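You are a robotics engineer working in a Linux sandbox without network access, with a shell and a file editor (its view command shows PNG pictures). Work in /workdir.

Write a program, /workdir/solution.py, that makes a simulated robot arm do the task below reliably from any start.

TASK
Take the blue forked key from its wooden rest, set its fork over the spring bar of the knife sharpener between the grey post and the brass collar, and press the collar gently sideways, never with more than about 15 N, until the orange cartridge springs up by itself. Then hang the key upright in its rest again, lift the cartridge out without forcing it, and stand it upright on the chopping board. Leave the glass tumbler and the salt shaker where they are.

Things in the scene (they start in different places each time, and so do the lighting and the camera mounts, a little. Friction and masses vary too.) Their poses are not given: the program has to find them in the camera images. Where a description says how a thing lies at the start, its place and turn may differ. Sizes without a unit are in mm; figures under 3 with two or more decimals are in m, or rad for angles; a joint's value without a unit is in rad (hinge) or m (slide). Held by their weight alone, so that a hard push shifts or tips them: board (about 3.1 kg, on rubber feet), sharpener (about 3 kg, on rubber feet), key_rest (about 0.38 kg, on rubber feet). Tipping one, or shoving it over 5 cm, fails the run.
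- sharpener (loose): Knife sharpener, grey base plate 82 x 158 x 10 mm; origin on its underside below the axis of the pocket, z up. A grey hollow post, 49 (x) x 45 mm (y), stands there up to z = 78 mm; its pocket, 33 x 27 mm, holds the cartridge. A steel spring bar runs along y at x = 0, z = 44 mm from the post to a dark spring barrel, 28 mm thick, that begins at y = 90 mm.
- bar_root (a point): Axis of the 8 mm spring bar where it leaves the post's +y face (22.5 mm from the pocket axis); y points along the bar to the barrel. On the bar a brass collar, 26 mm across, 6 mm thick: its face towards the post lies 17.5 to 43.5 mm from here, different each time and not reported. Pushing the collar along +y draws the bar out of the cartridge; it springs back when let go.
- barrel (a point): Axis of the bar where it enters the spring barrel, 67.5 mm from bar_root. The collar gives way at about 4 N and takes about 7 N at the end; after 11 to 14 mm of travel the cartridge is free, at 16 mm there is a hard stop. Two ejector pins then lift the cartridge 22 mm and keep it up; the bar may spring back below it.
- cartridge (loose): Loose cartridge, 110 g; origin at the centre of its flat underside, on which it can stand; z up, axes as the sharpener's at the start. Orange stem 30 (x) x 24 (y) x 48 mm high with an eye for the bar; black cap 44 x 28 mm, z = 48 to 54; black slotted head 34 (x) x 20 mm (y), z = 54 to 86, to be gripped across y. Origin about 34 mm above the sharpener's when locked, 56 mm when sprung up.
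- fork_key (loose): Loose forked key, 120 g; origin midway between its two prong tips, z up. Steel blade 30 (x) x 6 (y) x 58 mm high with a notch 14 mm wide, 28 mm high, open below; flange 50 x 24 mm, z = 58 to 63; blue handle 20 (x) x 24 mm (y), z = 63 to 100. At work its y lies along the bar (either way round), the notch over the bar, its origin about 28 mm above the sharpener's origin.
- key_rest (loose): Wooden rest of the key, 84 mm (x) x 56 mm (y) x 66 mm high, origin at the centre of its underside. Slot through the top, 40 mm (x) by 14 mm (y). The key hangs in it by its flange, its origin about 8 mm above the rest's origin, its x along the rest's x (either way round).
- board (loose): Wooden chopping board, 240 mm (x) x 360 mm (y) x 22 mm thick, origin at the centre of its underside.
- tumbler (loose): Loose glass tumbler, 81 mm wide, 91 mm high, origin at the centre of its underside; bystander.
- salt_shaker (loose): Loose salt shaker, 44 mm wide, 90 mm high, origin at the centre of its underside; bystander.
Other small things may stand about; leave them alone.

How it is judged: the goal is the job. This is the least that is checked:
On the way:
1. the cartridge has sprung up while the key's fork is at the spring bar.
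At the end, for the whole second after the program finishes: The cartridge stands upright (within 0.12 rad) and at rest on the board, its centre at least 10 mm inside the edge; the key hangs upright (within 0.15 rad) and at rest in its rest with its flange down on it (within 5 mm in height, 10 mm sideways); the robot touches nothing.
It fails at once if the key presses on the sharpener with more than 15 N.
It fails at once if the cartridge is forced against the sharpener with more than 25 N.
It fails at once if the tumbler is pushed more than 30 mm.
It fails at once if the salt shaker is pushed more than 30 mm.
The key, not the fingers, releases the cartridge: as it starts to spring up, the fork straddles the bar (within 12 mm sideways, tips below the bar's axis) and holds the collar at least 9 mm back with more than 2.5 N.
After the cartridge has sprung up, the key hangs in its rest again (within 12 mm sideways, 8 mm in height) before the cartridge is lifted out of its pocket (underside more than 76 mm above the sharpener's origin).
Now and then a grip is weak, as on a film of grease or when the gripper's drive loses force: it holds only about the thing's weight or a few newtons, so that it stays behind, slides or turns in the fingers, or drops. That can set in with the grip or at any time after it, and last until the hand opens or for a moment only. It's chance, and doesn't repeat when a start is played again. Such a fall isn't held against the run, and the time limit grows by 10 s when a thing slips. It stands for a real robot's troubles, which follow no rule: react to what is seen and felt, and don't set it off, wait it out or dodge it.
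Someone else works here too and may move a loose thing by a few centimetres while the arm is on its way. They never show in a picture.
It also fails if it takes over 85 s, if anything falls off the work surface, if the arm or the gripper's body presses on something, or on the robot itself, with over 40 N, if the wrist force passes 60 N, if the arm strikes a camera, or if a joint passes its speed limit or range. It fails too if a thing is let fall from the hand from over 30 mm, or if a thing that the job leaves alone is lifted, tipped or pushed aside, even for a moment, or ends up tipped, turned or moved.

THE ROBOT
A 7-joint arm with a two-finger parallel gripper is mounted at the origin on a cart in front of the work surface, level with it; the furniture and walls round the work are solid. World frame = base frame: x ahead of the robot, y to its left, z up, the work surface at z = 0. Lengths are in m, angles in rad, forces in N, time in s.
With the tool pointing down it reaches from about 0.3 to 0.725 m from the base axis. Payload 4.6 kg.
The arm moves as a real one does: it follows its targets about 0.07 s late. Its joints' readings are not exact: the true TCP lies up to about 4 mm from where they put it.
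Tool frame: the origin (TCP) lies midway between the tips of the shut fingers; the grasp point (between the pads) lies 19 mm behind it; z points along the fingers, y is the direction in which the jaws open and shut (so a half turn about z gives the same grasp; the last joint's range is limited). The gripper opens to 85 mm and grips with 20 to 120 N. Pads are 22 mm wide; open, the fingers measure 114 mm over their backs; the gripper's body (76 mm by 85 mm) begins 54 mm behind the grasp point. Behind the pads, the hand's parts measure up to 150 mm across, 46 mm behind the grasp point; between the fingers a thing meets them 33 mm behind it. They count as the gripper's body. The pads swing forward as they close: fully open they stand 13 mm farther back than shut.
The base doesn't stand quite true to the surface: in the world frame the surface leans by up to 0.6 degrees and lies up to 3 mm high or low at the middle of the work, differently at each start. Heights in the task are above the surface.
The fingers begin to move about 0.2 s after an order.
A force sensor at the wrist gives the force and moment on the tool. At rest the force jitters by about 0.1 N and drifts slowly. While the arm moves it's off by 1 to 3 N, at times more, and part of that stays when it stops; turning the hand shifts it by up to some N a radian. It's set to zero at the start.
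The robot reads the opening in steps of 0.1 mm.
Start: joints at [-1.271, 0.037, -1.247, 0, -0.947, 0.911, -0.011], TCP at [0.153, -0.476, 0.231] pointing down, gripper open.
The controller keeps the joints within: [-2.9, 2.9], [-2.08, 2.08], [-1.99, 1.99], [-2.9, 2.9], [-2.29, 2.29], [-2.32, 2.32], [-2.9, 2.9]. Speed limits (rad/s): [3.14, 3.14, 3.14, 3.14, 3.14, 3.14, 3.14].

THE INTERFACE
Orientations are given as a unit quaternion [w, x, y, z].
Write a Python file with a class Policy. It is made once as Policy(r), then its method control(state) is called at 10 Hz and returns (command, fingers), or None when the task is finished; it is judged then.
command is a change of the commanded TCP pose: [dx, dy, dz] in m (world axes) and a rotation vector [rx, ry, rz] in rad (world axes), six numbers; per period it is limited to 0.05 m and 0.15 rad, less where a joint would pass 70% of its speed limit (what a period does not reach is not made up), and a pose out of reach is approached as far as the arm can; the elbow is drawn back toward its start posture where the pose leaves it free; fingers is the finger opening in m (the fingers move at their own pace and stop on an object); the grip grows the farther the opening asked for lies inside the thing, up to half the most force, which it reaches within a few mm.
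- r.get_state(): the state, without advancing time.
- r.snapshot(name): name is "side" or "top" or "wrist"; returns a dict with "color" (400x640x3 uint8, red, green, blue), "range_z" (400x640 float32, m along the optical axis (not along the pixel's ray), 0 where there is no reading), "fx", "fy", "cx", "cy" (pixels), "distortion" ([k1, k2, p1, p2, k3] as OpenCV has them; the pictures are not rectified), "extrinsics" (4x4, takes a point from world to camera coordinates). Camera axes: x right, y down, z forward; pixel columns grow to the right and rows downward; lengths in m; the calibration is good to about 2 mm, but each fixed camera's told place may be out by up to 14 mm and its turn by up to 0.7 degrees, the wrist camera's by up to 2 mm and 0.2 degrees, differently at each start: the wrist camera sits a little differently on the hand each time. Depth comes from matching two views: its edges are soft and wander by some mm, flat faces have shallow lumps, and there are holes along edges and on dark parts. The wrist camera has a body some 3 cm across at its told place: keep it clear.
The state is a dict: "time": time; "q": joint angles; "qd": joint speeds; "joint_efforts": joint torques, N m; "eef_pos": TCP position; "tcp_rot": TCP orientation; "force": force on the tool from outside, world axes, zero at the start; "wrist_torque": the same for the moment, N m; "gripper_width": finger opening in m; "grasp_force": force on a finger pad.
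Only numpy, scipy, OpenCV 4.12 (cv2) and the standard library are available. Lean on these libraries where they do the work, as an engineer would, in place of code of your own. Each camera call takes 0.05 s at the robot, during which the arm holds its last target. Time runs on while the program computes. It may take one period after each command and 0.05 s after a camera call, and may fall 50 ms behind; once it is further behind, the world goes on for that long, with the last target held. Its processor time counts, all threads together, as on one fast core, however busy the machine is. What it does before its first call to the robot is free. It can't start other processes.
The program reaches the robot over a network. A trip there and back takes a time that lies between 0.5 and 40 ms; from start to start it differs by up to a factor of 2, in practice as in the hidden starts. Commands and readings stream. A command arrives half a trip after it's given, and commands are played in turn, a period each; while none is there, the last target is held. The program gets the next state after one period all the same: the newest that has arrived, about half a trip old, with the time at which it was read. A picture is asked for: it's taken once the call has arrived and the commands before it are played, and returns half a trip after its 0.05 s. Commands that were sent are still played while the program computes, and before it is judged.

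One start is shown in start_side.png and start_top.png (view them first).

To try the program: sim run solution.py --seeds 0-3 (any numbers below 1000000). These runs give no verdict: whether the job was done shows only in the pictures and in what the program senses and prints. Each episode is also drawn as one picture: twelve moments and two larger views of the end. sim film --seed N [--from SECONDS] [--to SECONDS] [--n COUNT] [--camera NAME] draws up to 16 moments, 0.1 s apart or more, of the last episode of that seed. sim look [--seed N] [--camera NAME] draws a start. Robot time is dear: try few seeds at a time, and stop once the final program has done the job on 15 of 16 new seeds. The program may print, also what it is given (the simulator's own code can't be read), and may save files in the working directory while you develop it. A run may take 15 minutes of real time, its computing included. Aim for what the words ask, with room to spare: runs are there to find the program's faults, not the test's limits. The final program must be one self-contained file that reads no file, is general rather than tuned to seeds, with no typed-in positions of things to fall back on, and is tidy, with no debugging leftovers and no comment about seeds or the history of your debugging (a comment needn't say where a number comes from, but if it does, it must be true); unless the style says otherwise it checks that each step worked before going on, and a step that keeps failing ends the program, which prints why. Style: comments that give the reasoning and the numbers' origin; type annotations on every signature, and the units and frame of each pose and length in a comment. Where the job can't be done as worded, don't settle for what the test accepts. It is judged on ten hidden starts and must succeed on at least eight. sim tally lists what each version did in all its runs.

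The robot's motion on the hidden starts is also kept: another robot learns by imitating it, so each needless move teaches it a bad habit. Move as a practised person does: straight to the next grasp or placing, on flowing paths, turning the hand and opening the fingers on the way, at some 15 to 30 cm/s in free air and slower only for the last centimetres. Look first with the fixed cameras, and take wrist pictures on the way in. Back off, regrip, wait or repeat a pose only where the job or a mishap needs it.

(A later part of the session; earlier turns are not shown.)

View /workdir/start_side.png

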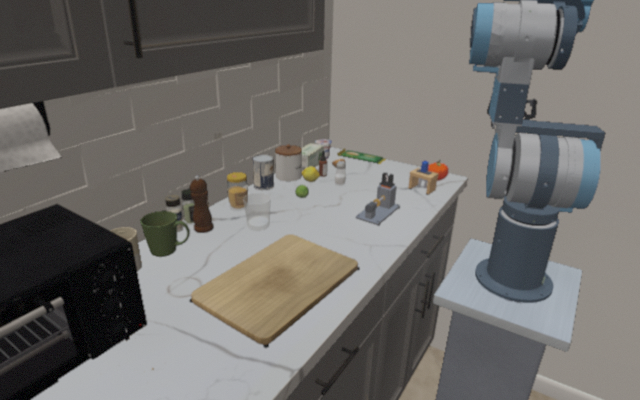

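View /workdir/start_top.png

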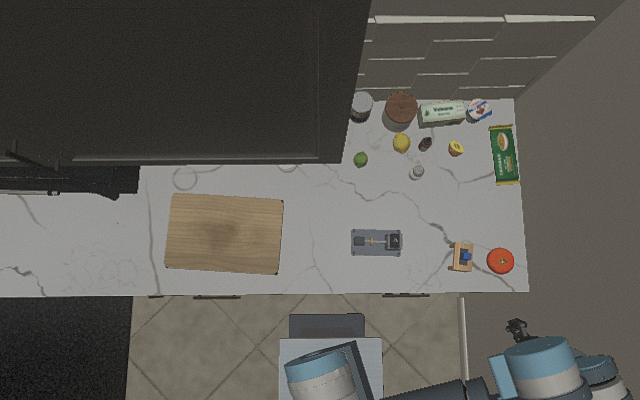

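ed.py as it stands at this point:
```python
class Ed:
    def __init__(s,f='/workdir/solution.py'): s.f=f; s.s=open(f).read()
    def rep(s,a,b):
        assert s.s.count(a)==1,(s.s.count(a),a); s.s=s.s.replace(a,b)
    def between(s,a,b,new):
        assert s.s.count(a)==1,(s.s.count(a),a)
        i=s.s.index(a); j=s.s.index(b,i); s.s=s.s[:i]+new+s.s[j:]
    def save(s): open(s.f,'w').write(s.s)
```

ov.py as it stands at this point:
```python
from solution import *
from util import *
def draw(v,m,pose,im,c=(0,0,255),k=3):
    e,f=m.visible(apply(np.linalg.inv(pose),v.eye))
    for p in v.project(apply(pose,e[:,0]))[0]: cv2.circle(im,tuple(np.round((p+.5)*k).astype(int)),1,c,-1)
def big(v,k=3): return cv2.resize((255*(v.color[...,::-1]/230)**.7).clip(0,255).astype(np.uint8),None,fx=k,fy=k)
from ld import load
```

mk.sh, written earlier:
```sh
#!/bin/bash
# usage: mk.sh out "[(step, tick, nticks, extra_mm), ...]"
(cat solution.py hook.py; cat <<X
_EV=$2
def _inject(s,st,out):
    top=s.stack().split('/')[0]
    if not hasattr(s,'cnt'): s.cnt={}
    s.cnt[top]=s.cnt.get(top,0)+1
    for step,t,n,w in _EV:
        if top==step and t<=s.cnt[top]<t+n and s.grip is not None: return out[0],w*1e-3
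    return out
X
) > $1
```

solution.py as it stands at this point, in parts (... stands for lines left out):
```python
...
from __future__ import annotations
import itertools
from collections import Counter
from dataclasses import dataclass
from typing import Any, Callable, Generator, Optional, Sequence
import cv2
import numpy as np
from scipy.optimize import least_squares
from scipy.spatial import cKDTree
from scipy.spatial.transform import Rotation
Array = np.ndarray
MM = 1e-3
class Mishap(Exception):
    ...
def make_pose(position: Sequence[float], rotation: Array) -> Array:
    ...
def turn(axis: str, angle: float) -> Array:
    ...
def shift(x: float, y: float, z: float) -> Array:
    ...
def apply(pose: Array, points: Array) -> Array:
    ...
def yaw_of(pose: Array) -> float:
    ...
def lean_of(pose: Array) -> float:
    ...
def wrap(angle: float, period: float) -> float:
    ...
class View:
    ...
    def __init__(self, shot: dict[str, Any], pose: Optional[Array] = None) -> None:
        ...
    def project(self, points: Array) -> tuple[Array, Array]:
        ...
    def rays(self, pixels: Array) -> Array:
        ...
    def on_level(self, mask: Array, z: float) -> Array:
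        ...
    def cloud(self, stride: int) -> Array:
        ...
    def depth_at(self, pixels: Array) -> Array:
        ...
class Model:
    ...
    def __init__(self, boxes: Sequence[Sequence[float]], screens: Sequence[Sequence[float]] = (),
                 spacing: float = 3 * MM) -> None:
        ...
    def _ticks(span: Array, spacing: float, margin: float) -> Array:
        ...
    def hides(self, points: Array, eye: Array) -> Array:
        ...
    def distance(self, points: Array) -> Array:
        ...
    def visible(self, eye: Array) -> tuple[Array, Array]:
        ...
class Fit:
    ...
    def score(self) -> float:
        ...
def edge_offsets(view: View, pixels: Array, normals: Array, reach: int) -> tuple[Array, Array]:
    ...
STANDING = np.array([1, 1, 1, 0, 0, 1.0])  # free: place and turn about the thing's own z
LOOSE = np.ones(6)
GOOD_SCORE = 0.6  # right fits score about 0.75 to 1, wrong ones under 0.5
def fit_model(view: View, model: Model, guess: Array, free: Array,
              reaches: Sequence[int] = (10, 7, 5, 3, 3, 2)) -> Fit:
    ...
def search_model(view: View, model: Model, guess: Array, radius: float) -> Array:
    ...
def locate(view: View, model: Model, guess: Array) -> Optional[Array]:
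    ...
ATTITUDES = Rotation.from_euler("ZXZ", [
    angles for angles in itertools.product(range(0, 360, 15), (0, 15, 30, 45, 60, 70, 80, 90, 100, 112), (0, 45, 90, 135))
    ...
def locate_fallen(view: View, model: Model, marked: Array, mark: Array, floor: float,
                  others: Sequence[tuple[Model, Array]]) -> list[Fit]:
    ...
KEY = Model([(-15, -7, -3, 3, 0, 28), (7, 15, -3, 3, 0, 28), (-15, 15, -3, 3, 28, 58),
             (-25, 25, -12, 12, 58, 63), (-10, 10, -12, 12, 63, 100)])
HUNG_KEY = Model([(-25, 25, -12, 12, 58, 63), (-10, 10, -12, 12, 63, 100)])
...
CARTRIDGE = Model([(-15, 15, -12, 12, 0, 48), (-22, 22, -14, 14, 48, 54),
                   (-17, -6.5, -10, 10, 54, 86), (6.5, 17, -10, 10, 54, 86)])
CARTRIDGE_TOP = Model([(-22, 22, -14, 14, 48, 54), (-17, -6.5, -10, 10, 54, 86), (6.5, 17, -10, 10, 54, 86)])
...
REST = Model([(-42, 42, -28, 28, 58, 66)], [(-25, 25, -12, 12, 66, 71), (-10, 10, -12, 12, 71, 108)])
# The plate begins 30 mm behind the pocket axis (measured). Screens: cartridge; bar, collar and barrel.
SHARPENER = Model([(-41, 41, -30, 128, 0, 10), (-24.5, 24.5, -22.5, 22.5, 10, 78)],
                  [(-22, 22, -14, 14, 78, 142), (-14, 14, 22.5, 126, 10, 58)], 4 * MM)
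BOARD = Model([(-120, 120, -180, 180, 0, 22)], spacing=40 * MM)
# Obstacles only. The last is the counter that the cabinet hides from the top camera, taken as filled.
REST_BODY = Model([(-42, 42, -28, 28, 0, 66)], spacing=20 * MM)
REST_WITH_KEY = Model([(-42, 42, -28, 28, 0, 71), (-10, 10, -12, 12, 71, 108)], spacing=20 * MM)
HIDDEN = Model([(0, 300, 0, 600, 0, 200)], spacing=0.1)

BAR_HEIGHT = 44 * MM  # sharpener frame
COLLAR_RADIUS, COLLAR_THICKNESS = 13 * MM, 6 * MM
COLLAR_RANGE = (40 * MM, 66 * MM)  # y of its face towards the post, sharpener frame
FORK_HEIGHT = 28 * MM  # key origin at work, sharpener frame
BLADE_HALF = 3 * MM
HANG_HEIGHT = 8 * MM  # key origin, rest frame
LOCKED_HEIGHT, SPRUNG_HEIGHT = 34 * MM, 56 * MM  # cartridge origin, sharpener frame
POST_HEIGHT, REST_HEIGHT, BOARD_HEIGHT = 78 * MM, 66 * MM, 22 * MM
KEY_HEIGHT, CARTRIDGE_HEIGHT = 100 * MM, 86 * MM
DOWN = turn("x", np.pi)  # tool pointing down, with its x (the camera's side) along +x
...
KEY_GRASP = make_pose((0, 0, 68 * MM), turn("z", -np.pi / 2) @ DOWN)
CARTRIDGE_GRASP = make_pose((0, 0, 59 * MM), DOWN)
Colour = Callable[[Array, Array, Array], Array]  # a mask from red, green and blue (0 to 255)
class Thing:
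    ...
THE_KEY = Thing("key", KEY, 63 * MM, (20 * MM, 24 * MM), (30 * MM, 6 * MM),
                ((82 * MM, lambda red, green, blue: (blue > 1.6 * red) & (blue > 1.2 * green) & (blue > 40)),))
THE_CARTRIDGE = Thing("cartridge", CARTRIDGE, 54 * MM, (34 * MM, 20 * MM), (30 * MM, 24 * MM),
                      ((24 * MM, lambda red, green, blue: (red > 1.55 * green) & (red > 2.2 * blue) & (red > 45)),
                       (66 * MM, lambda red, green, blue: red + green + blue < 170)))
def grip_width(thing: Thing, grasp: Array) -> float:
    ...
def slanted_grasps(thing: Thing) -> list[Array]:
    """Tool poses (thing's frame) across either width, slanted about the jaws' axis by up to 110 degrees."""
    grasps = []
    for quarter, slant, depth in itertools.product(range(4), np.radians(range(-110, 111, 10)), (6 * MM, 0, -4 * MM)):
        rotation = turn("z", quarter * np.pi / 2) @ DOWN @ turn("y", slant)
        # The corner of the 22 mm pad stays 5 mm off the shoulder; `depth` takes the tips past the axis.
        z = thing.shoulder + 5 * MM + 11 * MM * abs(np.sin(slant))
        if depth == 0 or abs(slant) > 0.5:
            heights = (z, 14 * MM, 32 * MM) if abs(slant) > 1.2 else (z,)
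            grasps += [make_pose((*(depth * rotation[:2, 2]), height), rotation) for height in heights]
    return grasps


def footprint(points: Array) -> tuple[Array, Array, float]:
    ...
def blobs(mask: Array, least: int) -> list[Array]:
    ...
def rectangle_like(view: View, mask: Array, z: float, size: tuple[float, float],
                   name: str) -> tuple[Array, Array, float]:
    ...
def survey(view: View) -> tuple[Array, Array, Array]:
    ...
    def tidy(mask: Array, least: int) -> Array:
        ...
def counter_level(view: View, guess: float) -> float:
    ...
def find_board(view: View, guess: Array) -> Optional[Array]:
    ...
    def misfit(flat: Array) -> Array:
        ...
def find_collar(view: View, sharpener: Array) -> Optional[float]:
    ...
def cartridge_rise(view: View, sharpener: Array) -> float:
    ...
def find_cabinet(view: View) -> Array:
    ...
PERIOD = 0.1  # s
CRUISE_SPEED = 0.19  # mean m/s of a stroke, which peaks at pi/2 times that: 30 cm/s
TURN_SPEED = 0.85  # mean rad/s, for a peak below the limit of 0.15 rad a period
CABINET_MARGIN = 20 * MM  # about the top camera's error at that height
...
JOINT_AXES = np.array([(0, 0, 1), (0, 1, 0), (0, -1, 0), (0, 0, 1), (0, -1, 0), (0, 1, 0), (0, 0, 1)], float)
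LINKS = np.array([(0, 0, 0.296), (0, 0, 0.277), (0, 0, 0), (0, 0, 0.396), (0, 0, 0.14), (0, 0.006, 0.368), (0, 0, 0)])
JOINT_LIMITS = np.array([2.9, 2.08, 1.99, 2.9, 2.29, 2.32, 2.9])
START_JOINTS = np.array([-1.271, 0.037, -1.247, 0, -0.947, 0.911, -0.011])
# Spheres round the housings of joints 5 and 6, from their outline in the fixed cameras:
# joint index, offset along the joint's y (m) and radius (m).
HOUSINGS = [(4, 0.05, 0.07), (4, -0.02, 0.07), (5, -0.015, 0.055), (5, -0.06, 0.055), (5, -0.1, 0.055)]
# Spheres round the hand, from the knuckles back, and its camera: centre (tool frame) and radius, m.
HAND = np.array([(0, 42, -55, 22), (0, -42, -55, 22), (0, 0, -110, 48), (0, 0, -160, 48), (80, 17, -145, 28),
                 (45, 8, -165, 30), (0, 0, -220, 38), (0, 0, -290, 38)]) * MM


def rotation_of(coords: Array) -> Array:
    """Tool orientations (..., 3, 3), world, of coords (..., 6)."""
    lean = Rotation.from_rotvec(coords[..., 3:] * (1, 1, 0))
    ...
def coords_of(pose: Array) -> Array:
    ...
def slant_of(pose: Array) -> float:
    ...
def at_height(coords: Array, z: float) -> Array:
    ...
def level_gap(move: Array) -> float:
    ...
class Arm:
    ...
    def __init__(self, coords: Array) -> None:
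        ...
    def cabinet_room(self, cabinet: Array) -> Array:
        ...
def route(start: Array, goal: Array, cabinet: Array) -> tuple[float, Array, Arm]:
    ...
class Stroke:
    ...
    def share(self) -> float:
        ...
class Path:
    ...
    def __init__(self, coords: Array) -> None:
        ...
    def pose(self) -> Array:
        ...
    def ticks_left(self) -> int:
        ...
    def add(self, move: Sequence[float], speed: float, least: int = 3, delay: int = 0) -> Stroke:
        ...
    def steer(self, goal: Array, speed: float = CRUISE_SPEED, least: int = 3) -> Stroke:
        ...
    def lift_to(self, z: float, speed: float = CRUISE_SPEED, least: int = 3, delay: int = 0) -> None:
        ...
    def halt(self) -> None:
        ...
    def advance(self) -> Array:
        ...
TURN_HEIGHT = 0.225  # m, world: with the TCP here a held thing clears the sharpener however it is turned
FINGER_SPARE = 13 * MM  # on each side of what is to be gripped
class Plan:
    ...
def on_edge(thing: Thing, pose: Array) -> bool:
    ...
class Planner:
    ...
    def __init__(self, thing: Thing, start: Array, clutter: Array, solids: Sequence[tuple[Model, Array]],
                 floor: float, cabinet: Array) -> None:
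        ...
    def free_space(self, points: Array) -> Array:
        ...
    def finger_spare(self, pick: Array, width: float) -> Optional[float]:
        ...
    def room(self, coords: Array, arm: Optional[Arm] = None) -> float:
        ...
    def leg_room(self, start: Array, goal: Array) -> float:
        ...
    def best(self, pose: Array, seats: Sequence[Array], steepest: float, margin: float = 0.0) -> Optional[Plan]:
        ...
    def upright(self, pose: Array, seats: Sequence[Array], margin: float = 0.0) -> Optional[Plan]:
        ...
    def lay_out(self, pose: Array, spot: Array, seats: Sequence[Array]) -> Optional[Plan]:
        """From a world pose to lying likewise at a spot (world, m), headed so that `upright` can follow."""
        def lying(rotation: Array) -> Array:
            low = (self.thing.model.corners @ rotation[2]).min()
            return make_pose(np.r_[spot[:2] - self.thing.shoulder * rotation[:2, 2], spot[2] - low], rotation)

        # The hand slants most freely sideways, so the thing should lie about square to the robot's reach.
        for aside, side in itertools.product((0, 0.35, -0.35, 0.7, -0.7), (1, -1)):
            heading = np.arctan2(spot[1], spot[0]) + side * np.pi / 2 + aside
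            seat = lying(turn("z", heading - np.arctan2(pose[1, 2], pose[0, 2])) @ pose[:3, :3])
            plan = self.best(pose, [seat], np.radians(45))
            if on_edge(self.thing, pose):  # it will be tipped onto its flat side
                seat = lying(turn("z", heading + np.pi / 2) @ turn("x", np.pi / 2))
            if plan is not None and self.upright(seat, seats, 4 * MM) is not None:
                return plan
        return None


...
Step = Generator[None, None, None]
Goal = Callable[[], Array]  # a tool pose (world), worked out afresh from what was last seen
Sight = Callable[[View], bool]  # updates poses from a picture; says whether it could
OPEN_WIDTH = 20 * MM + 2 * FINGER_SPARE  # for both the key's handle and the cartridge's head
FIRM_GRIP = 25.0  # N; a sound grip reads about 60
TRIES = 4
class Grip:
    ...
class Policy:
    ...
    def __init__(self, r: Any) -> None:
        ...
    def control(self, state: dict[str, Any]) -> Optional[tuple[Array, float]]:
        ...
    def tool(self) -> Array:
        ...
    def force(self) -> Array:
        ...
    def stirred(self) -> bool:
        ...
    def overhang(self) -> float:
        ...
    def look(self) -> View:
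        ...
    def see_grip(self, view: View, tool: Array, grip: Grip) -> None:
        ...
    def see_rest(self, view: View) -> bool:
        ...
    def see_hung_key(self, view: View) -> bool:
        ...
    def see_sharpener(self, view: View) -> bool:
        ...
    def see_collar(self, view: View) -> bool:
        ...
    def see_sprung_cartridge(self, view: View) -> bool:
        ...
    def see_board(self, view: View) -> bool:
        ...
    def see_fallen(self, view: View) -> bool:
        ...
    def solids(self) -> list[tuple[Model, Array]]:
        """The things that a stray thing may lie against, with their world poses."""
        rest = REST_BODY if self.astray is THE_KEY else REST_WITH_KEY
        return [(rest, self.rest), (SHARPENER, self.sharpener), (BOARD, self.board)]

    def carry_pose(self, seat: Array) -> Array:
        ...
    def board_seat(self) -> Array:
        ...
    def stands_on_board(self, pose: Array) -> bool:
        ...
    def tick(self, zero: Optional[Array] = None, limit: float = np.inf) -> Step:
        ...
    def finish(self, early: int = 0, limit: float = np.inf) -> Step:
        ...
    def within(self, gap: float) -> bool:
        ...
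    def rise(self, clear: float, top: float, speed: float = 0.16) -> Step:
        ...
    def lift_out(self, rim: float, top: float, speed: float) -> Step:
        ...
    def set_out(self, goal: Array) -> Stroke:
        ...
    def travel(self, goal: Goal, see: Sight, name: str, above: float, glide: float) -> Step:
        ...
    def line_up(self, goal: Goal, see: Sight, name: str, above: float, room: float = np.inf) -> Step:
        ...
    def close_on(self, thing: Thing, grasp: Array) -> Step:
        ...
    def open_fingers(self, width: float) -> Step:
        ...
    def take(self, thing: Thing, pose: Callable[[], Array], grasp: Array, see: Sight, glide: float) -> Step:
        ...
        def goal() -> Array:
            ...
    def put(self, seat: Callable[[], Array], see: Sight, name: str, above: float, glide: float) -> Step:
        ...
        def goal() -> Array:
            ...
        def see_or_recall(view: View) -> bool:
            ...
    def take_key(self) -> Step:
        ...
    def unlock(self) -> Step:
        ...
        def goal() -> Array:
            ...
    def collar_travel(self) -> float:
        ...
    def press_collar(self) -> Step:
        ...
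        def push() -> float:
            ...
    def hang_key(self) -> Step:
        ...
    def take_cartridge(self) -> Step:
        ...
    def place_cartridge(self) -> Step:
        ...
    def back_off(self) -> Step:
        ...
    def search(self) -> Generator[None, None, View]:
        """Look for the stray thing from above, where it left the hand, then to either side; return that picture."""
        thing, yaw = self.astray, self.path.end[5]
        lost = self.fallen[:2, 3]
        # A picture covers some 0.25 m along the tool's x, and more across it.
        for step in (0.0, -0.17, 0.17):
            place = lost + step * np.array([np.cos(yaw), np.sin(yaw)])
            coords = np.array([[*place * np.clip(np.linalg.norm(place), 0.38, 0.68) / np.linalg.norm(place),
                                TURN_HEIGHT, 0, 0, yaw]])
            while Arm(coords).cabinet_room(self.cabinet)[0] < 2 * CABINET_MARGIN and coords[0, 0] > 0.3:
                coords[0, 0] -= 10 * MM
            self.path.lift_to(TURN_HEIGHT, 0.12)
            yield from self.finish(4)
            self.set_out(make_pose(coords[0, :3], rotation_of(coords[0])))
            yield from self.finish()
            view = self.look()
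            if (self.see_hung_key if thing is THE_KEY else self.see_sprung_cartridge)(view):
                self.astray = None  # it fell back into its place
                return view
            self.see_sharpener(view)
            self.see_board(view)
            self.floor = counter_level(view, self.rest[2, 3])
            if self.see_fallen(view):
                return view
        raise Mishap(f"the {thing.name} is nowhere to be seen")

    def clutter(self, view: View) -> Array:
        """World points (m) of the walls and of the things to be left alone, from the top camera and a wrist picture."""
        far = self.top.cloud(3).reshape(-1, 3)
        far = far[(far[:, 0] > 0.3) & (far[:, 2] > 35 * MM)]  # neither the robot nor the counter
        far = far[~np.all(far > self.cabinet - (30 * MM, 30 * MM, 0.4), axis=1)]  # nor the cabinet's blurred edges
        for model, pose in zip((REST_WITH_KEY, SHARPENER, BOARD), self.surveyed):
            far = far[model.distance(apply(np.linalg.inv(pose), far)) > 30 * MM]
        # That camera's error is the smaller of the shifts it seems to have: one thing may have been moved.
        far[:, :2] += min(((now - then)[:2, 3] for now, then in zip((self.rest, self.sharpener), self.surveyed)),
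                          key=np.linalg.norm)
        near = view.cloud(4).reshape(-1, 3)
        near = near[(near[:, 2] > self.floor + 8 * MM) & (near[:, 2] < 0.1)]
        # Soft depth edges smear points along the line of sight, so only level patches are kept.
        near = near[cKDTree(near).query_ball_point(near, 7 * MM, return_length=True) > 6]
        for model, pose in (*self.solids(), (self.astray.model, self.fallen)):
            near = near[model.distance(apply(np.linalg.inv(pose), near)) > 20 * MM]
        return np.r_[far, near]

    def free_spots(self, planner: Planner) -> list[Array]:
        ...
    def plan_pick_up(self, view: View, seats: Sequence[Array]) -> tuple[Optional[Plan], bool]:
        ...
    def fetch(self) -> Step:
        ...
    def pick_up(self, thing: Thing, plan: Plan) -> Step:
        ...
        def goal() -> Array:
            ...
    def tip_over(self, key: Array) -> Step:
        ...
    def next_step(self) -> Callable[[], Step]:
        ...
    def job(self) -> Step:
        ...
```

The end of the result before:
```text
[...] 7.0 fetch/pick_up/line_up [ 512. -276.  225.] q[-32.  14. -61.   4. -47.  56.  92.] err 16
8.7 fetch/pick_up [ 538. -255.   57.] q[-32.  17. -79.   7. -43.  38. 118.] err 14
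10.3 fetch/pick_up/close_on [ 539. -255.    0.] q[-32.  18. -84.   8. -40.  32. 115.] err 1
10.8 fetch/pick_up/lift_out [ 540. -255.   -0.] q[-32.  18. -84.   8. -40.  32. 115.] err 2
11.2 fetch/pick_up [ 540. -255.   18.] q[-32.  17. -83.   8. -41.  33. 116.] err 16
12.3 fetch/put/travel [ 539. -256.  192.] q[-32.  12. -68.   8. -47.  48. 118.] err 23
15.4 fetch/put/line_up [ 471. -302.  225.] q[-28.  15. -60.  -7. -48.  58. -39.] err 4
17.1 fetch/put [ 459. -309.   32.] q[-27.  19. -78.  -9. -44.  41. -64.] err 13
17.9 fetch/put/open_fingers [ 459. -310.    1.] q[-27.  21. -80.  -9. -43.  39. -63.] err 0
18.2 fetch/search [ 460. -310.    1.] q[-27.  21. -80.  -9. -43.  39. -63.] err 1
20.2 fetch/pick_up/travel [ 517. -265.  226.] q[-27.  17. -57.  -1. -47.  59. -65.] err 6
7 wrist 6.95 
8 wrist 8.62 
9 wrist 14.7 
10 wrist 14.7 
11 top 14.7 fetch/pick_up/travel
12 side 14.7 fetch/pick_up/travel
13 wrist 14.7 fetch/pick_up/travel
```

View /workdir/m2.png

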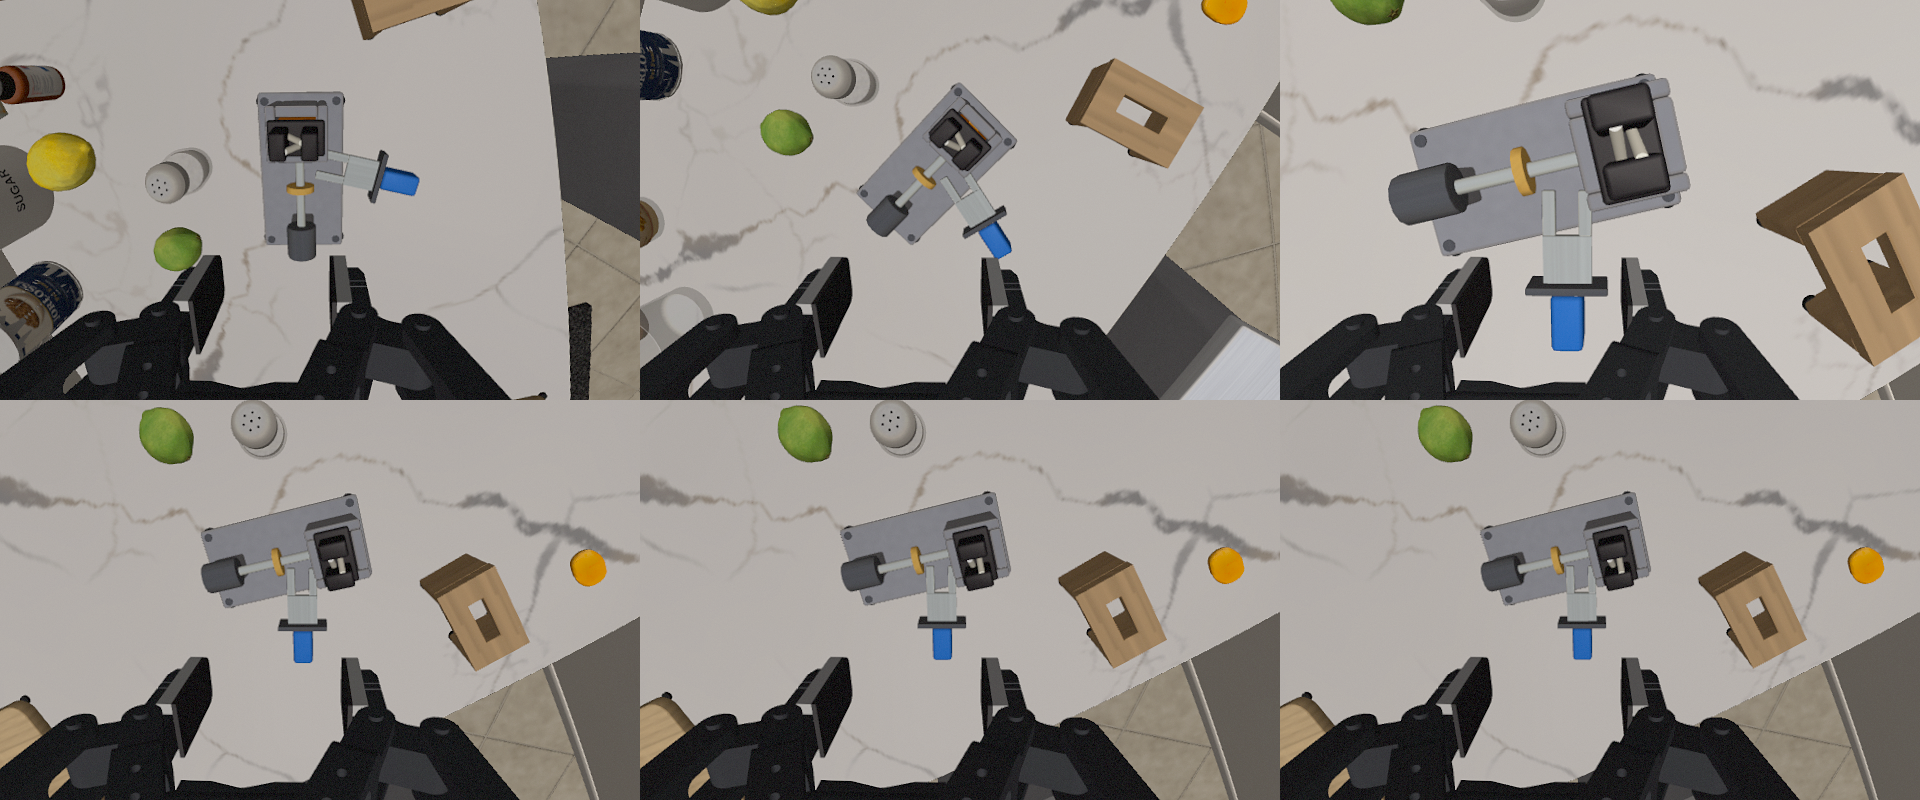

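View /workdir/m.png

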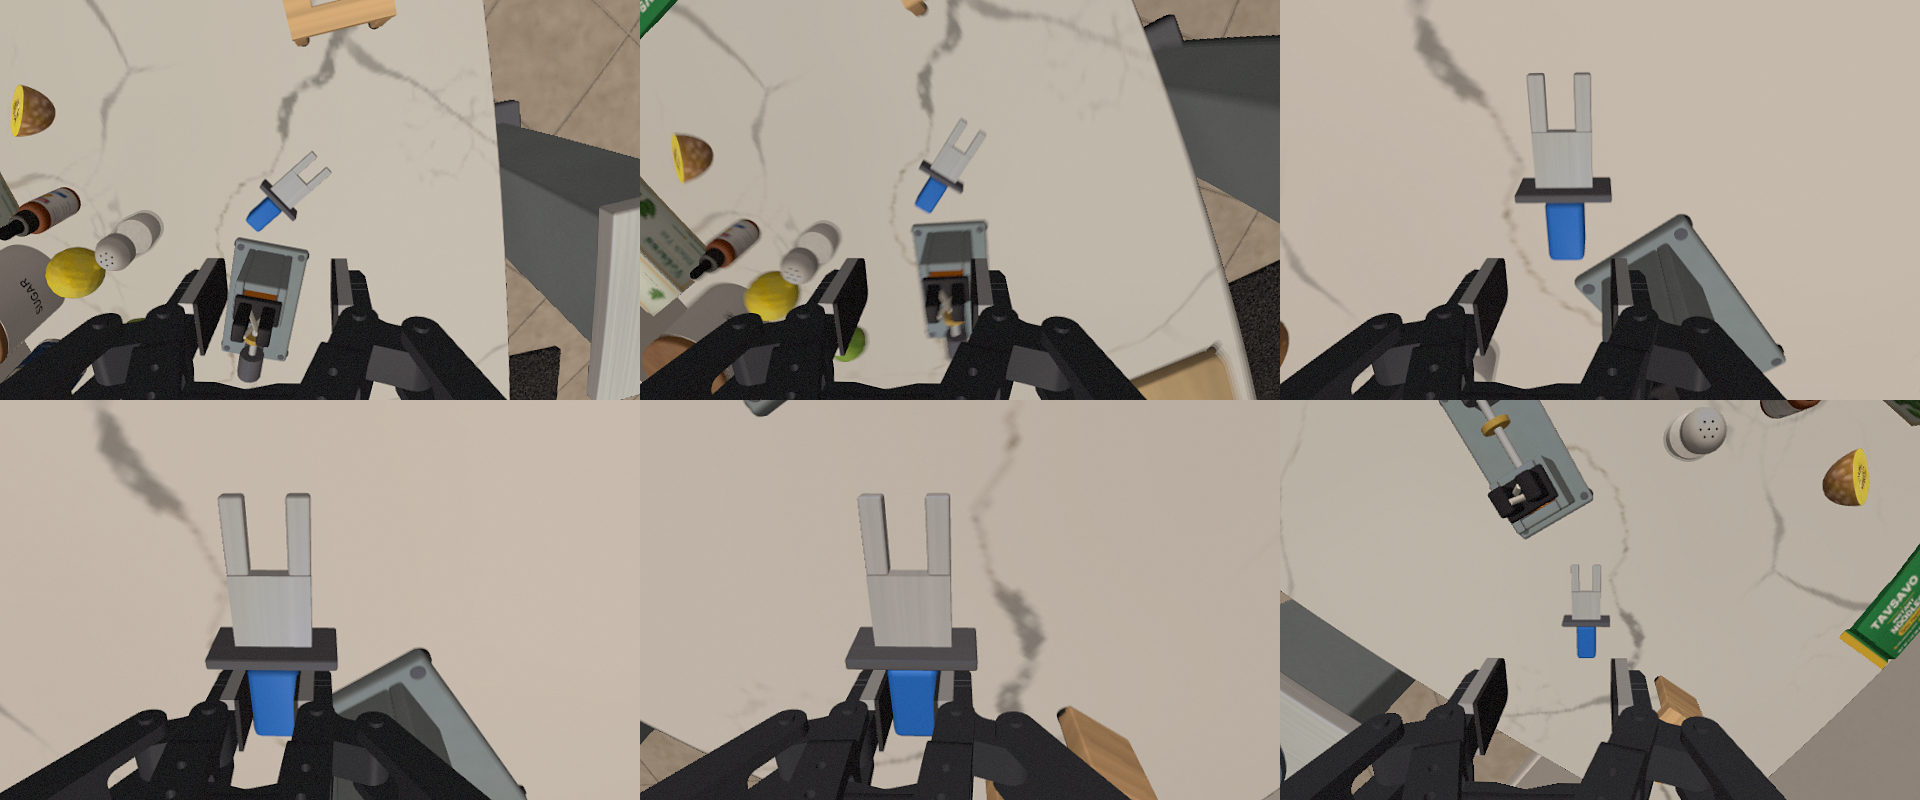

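```bash
cd /workdir; python3 - <<'E'
from ed import Ed
e=Ed()
e.between("        if depth == 0 or abs(slant) > 0.5:","    return grasps",'''        parts = [(z, thing.widths)] if depth == 0 or abs(slant) > 0.5 else []
        parts += [(14 * MM, thing.low_widths), (32 * MM, thing.low_widths)] if abs(slant) > 1.2 else []
        grasps += [make_pose((*(depth * rotation[:2, 2]), height), rotation) for height, widths in parts
                   if widths[quarter % 2] / 2 + depth > 7 * MM]  # enough of the pad lies on the part
''')
e.between("        for aside, side in itertools","            seat = lying(turn(\"z\", heading - ",'''        present, square = np.arctan2(pose[1, 2], pose[0, 2]), np.arctan2(spot[1], spot[0]) + np.pi / 2
        sides = sorted((square, square + np.pi), key=lambda heading: abs(wrap(heading - present, 2 * np.pi)))
        for heading in np.add.outer(sides, (0, 0.35, -0.35, 0.7, -0.7)).ravel():
''')
e.rep("heading - np.arctan2(pose[1, 2], pose[0, 2]))","heading - present)")
e.rep('''        lost = self.fallen[:2, 3]
''','''        lost = apply(self.fallen, np.array([0, 0, thing.shoulder]))[:2]
''')
e.save()
E
cat > t8.py <<'E'
from ov import *
import sys
np.set_printoptions(precision=0,suppress=True,linewidth=200)
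def setup(g,i,thing):
    L,P=load(g); l=[l for l in L if l['npic']>i][0]
    class R:
        def get_state(s): return L[0]
        def snapshot(s,n): return P[0] if n=='top' else P[1]
    p=Policy(R()); p.surveyed=survey(p.top); p.rest,p.sharpener,p.board=P[i+1]['rest'],P[i+1]['sh'],P[i+1]['board']
    v=View(P[i]); p.astray=thing; p.floor=counter_level(v,p.rest[2,3]); print(p.see_fallen(v),p.fallen[:3,3]*1e3,p.floor); p.path=Path(coords_of(l['cmd']))
    home=p.rest@shift(0,0,HANG_HEIGHT) if thing is THE_KEY else p.board_seat()
    return p,v,[home@make_pose((0,0,0),turn('z',h)) for h in np.radians(range(0,360,180 if thing is THE_KEY else 30))]
if __name__=='__main__':
    p,v,seats=setup(2208983,6,THE_KEY)
    plan,d=p.plan_pick_up(v,seats); print(d,plan and (plan.grasp[:3,3]*1e3,plan.merit,plan.seat[:3,3]*1e3))
    pl=Planner(THE_KEY,p.path.end,p.clutter(v),p.solids(),p.floor,p.cabinet)
    for g in pl.grasps:
        k=p.fallen@g
        if slant_of(k)<.4: print(g[:3,3]*1e3,k[:3,3]*1e3,np.degrees(coords_of(k)[3:]),pl.finger_spare(k,grip_width(THE_KEY,g)),round(pl.leg_room(p.path.end,coords_of(k))*1e3))
E
python3 t8.py
```

```text
True [ 530. -161.   16.] 0.0027837561567859437
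False (array([-0., -4., 79.]), np.float64(-0.06268850708591356), array([427., -39.,  18.]))
[ 0.  6. 78.] [ 462. -123.    8.] [ -9. -20. 150.] None -22
[ 0.  6. 14.] [ 518. -154.   10.] [ -9. -20. 150.] None -5
[ 0.  6. 32.] [ 502. -145.   10.] [ -9. -20. 150.] None -10
[ 0.  0. 78.] [ 462. -123.   14.] [ -9. -20. 150.] 0.013000000000000001 -21
[-0. -4. 78.] [ 461. -123.   18.] [ -9. -20. 150.] 0.013000000000000001 -21
[ 0.  6. 79.] [ 461. -122.    8.] [ -4. -11. 150.] None -2
[ 0.  6. 14.] [ 518. -154.   10.] [ -4. -11. 150.] None -9
[ 0.  6. 32.] [ 502. -145.    9.] [ -4. -11. 150.] None -5
[ 0.  0. 79.] [ 461. -122.   14.] [ -4. -11. 150.] 0.013000000000000001 -2
[-0. -4. 79.] [ 461. -122.   18.] [ -4. -11. 150.] 0.013000000000000001 -2
[ 0.  6. 79.] [ 461. -122.    8.] [  1.  -3. 151.] 0.013000000000000001 -7
[ 0.  6. 14.] [ 518. -154.   10.] [  1.  -3. 151.] None -23
[ 0.  6. 32.] [ 502. -145.    9.] [  1.  -3. 151.] None -10
[ 0.  0. 79.] [ 461. -122.   14.] [  1.  -3. 151.] 0.013000000000000001 -7
[-0. -4. 79.] [ 461. -122.   18.] [  1.  -3. 151.] 0.013000000000000001 -7
[ 0.  6. 79.] [ 461. -122.    8.] [  6.   6. 151.] 0.006 -11
[ 0.  6. 14.] [ 518. -154.   10.] [  6.   6. 151.] None -30
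[ 0.  6. 32.] [ 502. -145.    9.] [  6.   6. 151.] None -24
[ 0.  0. 79.] [ 461. -122.   14.] [  6.   6. 151.] 0.013000000000000001 -11
[-0. -4. 79.] [ 461. -122.   18.] [  6.   6. 151.] 0.013000000000000001 -11
[ 0.  6. 78.] [ 462. -123.    8.] [ 11.  15. 151.] None -13
[ 0.  6. 14.] [ 518. -154.   10.] [ 11.  15. 151.] None -34
[ 0.  6. 32.] [ 502. -145.   10.] [ 11.  15. 151.] None -30
[ 0.  0. 78.] [ 462. -123.   14.] [ 11.  15. 151.] 0.013000000000000001 -11
[-0. -4. 78.] [ 461. -123.   18.] [ 11.  15. 151.] 0.013000000000000001 -8
[ 0.  6. 78.] [ 462. -123.    8.] [ 11.  15. -29.] None -27
[ 0.  6. 14.] [ 518. -154.   10.] [ 11.  15. -29.] None -34
[ 0.  6. 32.] [ 502. -145.   10.] [ 11.  15. -29.] None -30
[ 0.  0. 78.] [ 462. -123.   14.] [ 11.  15. -29.] 0.013000000000000001 -27
[-0. -4. 78.] [ 461. -123.   18.] [ 11.  15. -29.] 0.013000000000000001 -27
[ 0.  6. 79.] [ 461. -122.    8.] [  6.   6. -29.] 0.006 -28
[ 0.  6. 14.] [ 518. -154.   10.] [  6.   6. -29.] None -30
[ 0.  6. 32.] [ 502. -145.    9.] [  6.   6. -29.] None -24
[ 0.  0. 79.] [ 461. -122.   14.] [  6.   6. -29.] 0.013000000000000001 -28
[-0. -4. 79.] [ 461. -122.   18.] [  6.   6. -29.] 0.013000000000000001 -24
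[ 0.  6. 79.] [ 461. -122.    8.] [  1.  -3. -29.] 0.013000000000000001 -18
[ 0.  6. 14.] [ 518. -154.   10.] [  1.  -3. -29.] None -23
[ 0.  6. 32.] [ 502. -145.    9.] [  1.  -3. -29.] None -17
[ 0.  0. 79.] [ 461. -122.   14.] [  1.  -3. -29.] 0.013000000000000001 -12
[-0. -4. 79.] [ 461. -122.   18.] [  1.  -3. -29.] 0.013000000000000001 -8
[ 0.  6. 79.] [ 461. -122.    8.] [ -4. -11. -30.] None -1
[ 0.  6. 14.] [ 518. -154.   10.] [ -4. -11. -30.] None -9
[ 0.  6. 32.] [ 502. -145.    9.] [ -4. -11. -30.] None -6
[ 0.  0. 79.] [ 461. -122.   14.] [ -4. -11. -30.] 0.013000000000000001 0
[-0. -4. 79.] [ 461. -122.   18.] [ -4. -11. -30.] 0.013000000000000001 0
[ 0.  6. 78.] [ 462. -123.    8.] [ -9. -20. -30.] None -22
[ 0.  6. 14.] [ 518. -154.   10.] [ -9. -20. -30.] None -5
[ 0.  6. 32.] [ 502. -145.   10.] [ -9. -20. -30.] None -10
[ 0.  0. 78.] [ 462. -123.   14.] [ -9. -20. -30.] 0.013000000000000001 -21
[-0. -4. 78.] [ 461. -123.   18.] [ -9. -20. -30.] 0.013000000000000001 -21
```

```bash
cd /workdir; python3 - <<'E'
from ed import Ed
e=Ed()
e.rep('''        rest = REST_BODY if self.astray is THE_KEY else REST_WITH_KEY
        return [(rest, self.rest), (SHARPENER, self.sharpener), (BOARD, self.board)]''','''        if self.astray is THE_KEY:
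            other = CARTRIDGE, self.sharpener @ shift(0, 0, SPRUNG_HEIGHT if self.sprung else LOCKED_HEIGHT)
        else:
            other = HUNG_KEY, self.key
        return [(REST_BODY, self.rest), (SHARPENER_BODY, self.sharpener), (BOARD, self.board), other]''')
e.rep("REST_WITH_KEY = Model([(-42, 42, -28, 28, 0, 71), (-10, 10, -12, 12, 71, 108)], spacing=20 * MM)\n",'''SHARPENER_BODY = Model([(-41, 41, -30, 128, 0, 10), (-24.5, 24.5, -22.5, 22.5, 10, 78), (-13, 13, 22.5, 90, 31, 57),
                        (-14, 14, 90, 126, 10, 58)], spacing=20 * MM)
''')
e.rep("zip((REST_WITH_KEY, SHARPENER, BOARD)","zip((REST, SHARPENER, BOARD)")
e.rep("            far = far[model.distance(apply(np.linalg.inv(pose), far)) > 30 * MM]","            far = far[model.distance(apply(np.linalg.inv(pose), far)) > 35 * MM]")
e.rep("(80, 17, -145, 28)","(80, 17, -148, 25)")
e.save()
E
python3 t8.py | head -2
./mk.sh dev.py "[('place_cartridge',9,3,21.5)]"; sim run dev.py --seeds 8,10;  ./mk.sh dev2.py "[('unlock',6,3,21.5)]"; sim run dev2.py --seeds 11,12
```

```text
True [ 530. -161.   16.] 0.0027837561567859437
False (array([ 0.,  6., 79.]), np.float64(0.45002716862393527), array([ 420., -163.,   18.]))
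seed 8: ran (46.18 s, 0.46 s of it while the program computed)
  peaks (forces smoothed over 0.04 s; joint_speed as a share of its limit): {'wrist_N': 11.88, 'joint_speed': 0.42}; upsets: ['board was moved 16 mm at 24.2 s']
  printed:
    data/run_2209999_2755.pk
    18.9 s, place_cartridge: the cartridge cannot be made out in the hand
    19.2 s, back_off: the cartridge slid out of the fingers
    placed True squint -3.1 collar 54.9 room 33 pics 36
    {'take_key': (2.7, 13.4), 'unlock': (5.6, 6.9), 'hang_key': (4.2, 8.5), 'take_cartridge': (3.5, 7.8), 'place_cartridge': (6.7, 10.5), 'back_off': (0.8, 3.1), 'fetch': (17.7, 13.3), '': (0.1, 0.0)}
    WEAK (18.6, 0) (18.9, 0) 3
seed 10: ran (29.02 s, 0.49 s of it while the program computed)
  peaks (forces smoothed over 0.04 s; joint_speed as a share of its limit): {'wrist_N': 12.97, 'joint_speed': 0.48}
  printed:
    data/run_2209997_2756.pk
    15.6 s, place_cartridge: the cartridge cannot be made out in the hand
    16.0 s, back_off: the cartridge slid out of the fingers
    placed True squint -3.3 collar 48.6 room 59 pics 28
    {'take_key': (2.8, 13.4), 'unlock': (4.5, 5.5), 'hang_key': (3.0, 6.0), 'take_cartridge': (2.8, 4.4), 'place_cartridge': (5.4, 8.3), 'back_off': (1.0, 3.0), 'fetch': (5.2, 5.0), '': (0.1, 0.0)}
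    WEAK (15.6, 0) (15.9, 0) 3
seed 8 drawn, picture: /workdir/pics/film_27_8.png
seed 10 drawn, picture: /workdir/pics/film_27_10.png
2 run
seed 11: ran (58.26 s, 1.38 s of it while the program computed)
  peaks (forces smoothed over 0.04 s; joint_speed as a share of its limit): {'wrist_N': 12.96, 'joint_speed': 0.45}
  printed:
    data/run_2211107_2798.pk
    4.4 s, unlock: the key cannot be made out in the hand
    4.9 s, back_off: the key slid out of the fingers
    52.5 s, place_cartridge: the wrist camera does not show the board
    54.3 s, place_cartridge: the wrist camera does not show the board
    55.5 s, place_cartridge: the wrist camera does not show the board
    Stopped: place_cartridge failed 4 times; last: the wrist camera does not show the board
    placed False squint -1.1 collar 62.0 room 6 pics 56
    {'take_key': (8.0, 11.3), 'unlock': (6.1, 6.7), 'back_off': (3.1, 3.6), 'fetch': (16.6, 13.7), 'hang_key': (10.9, 13.9), 'take_cartridge': (2.6, 6.1), 'place_cartridge': (3.5, 2.8), '': (0.1, 0.0)}
    WEAK (4.4, 0) (4.8, 0) 3
seed 12: ran (57.27 s, 0.63 s of it while the program computed)
  peaks (forces smoothed over 0.04 s; joint_speed as a share of its limit): {'wrist_N': 18.53, 'joint_speed': 0.38}
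  printed:
    data/run_2211101_2799.pk
    4.7 s, unlock: the key slid out of the fingers
    11.1 s, fetch: the key slid out of the fingers
    placed True squint -2.3 collar 49.6 room 40 pics 47
    {'take_key': (5.3, 13.7), 'unlock': (5.7, 5.7), 'back_off': (2.1, 4.2), 'fetch': (21.9, 19.2), 'hang_key': (9.4, 13.3), 'take_cartridge': (2.7, 3.3), 'place_cartridge': (4.3, 13.8), '': (0.1, 0.0)}
    WEAK (3.8, 14) (10.9, 0) 7
seed 11 drawn, picture: /workdir/pics/film_29_11.png
seed 12 drawn, picture: /workdir/pics/film_29_12.png
2 run
```

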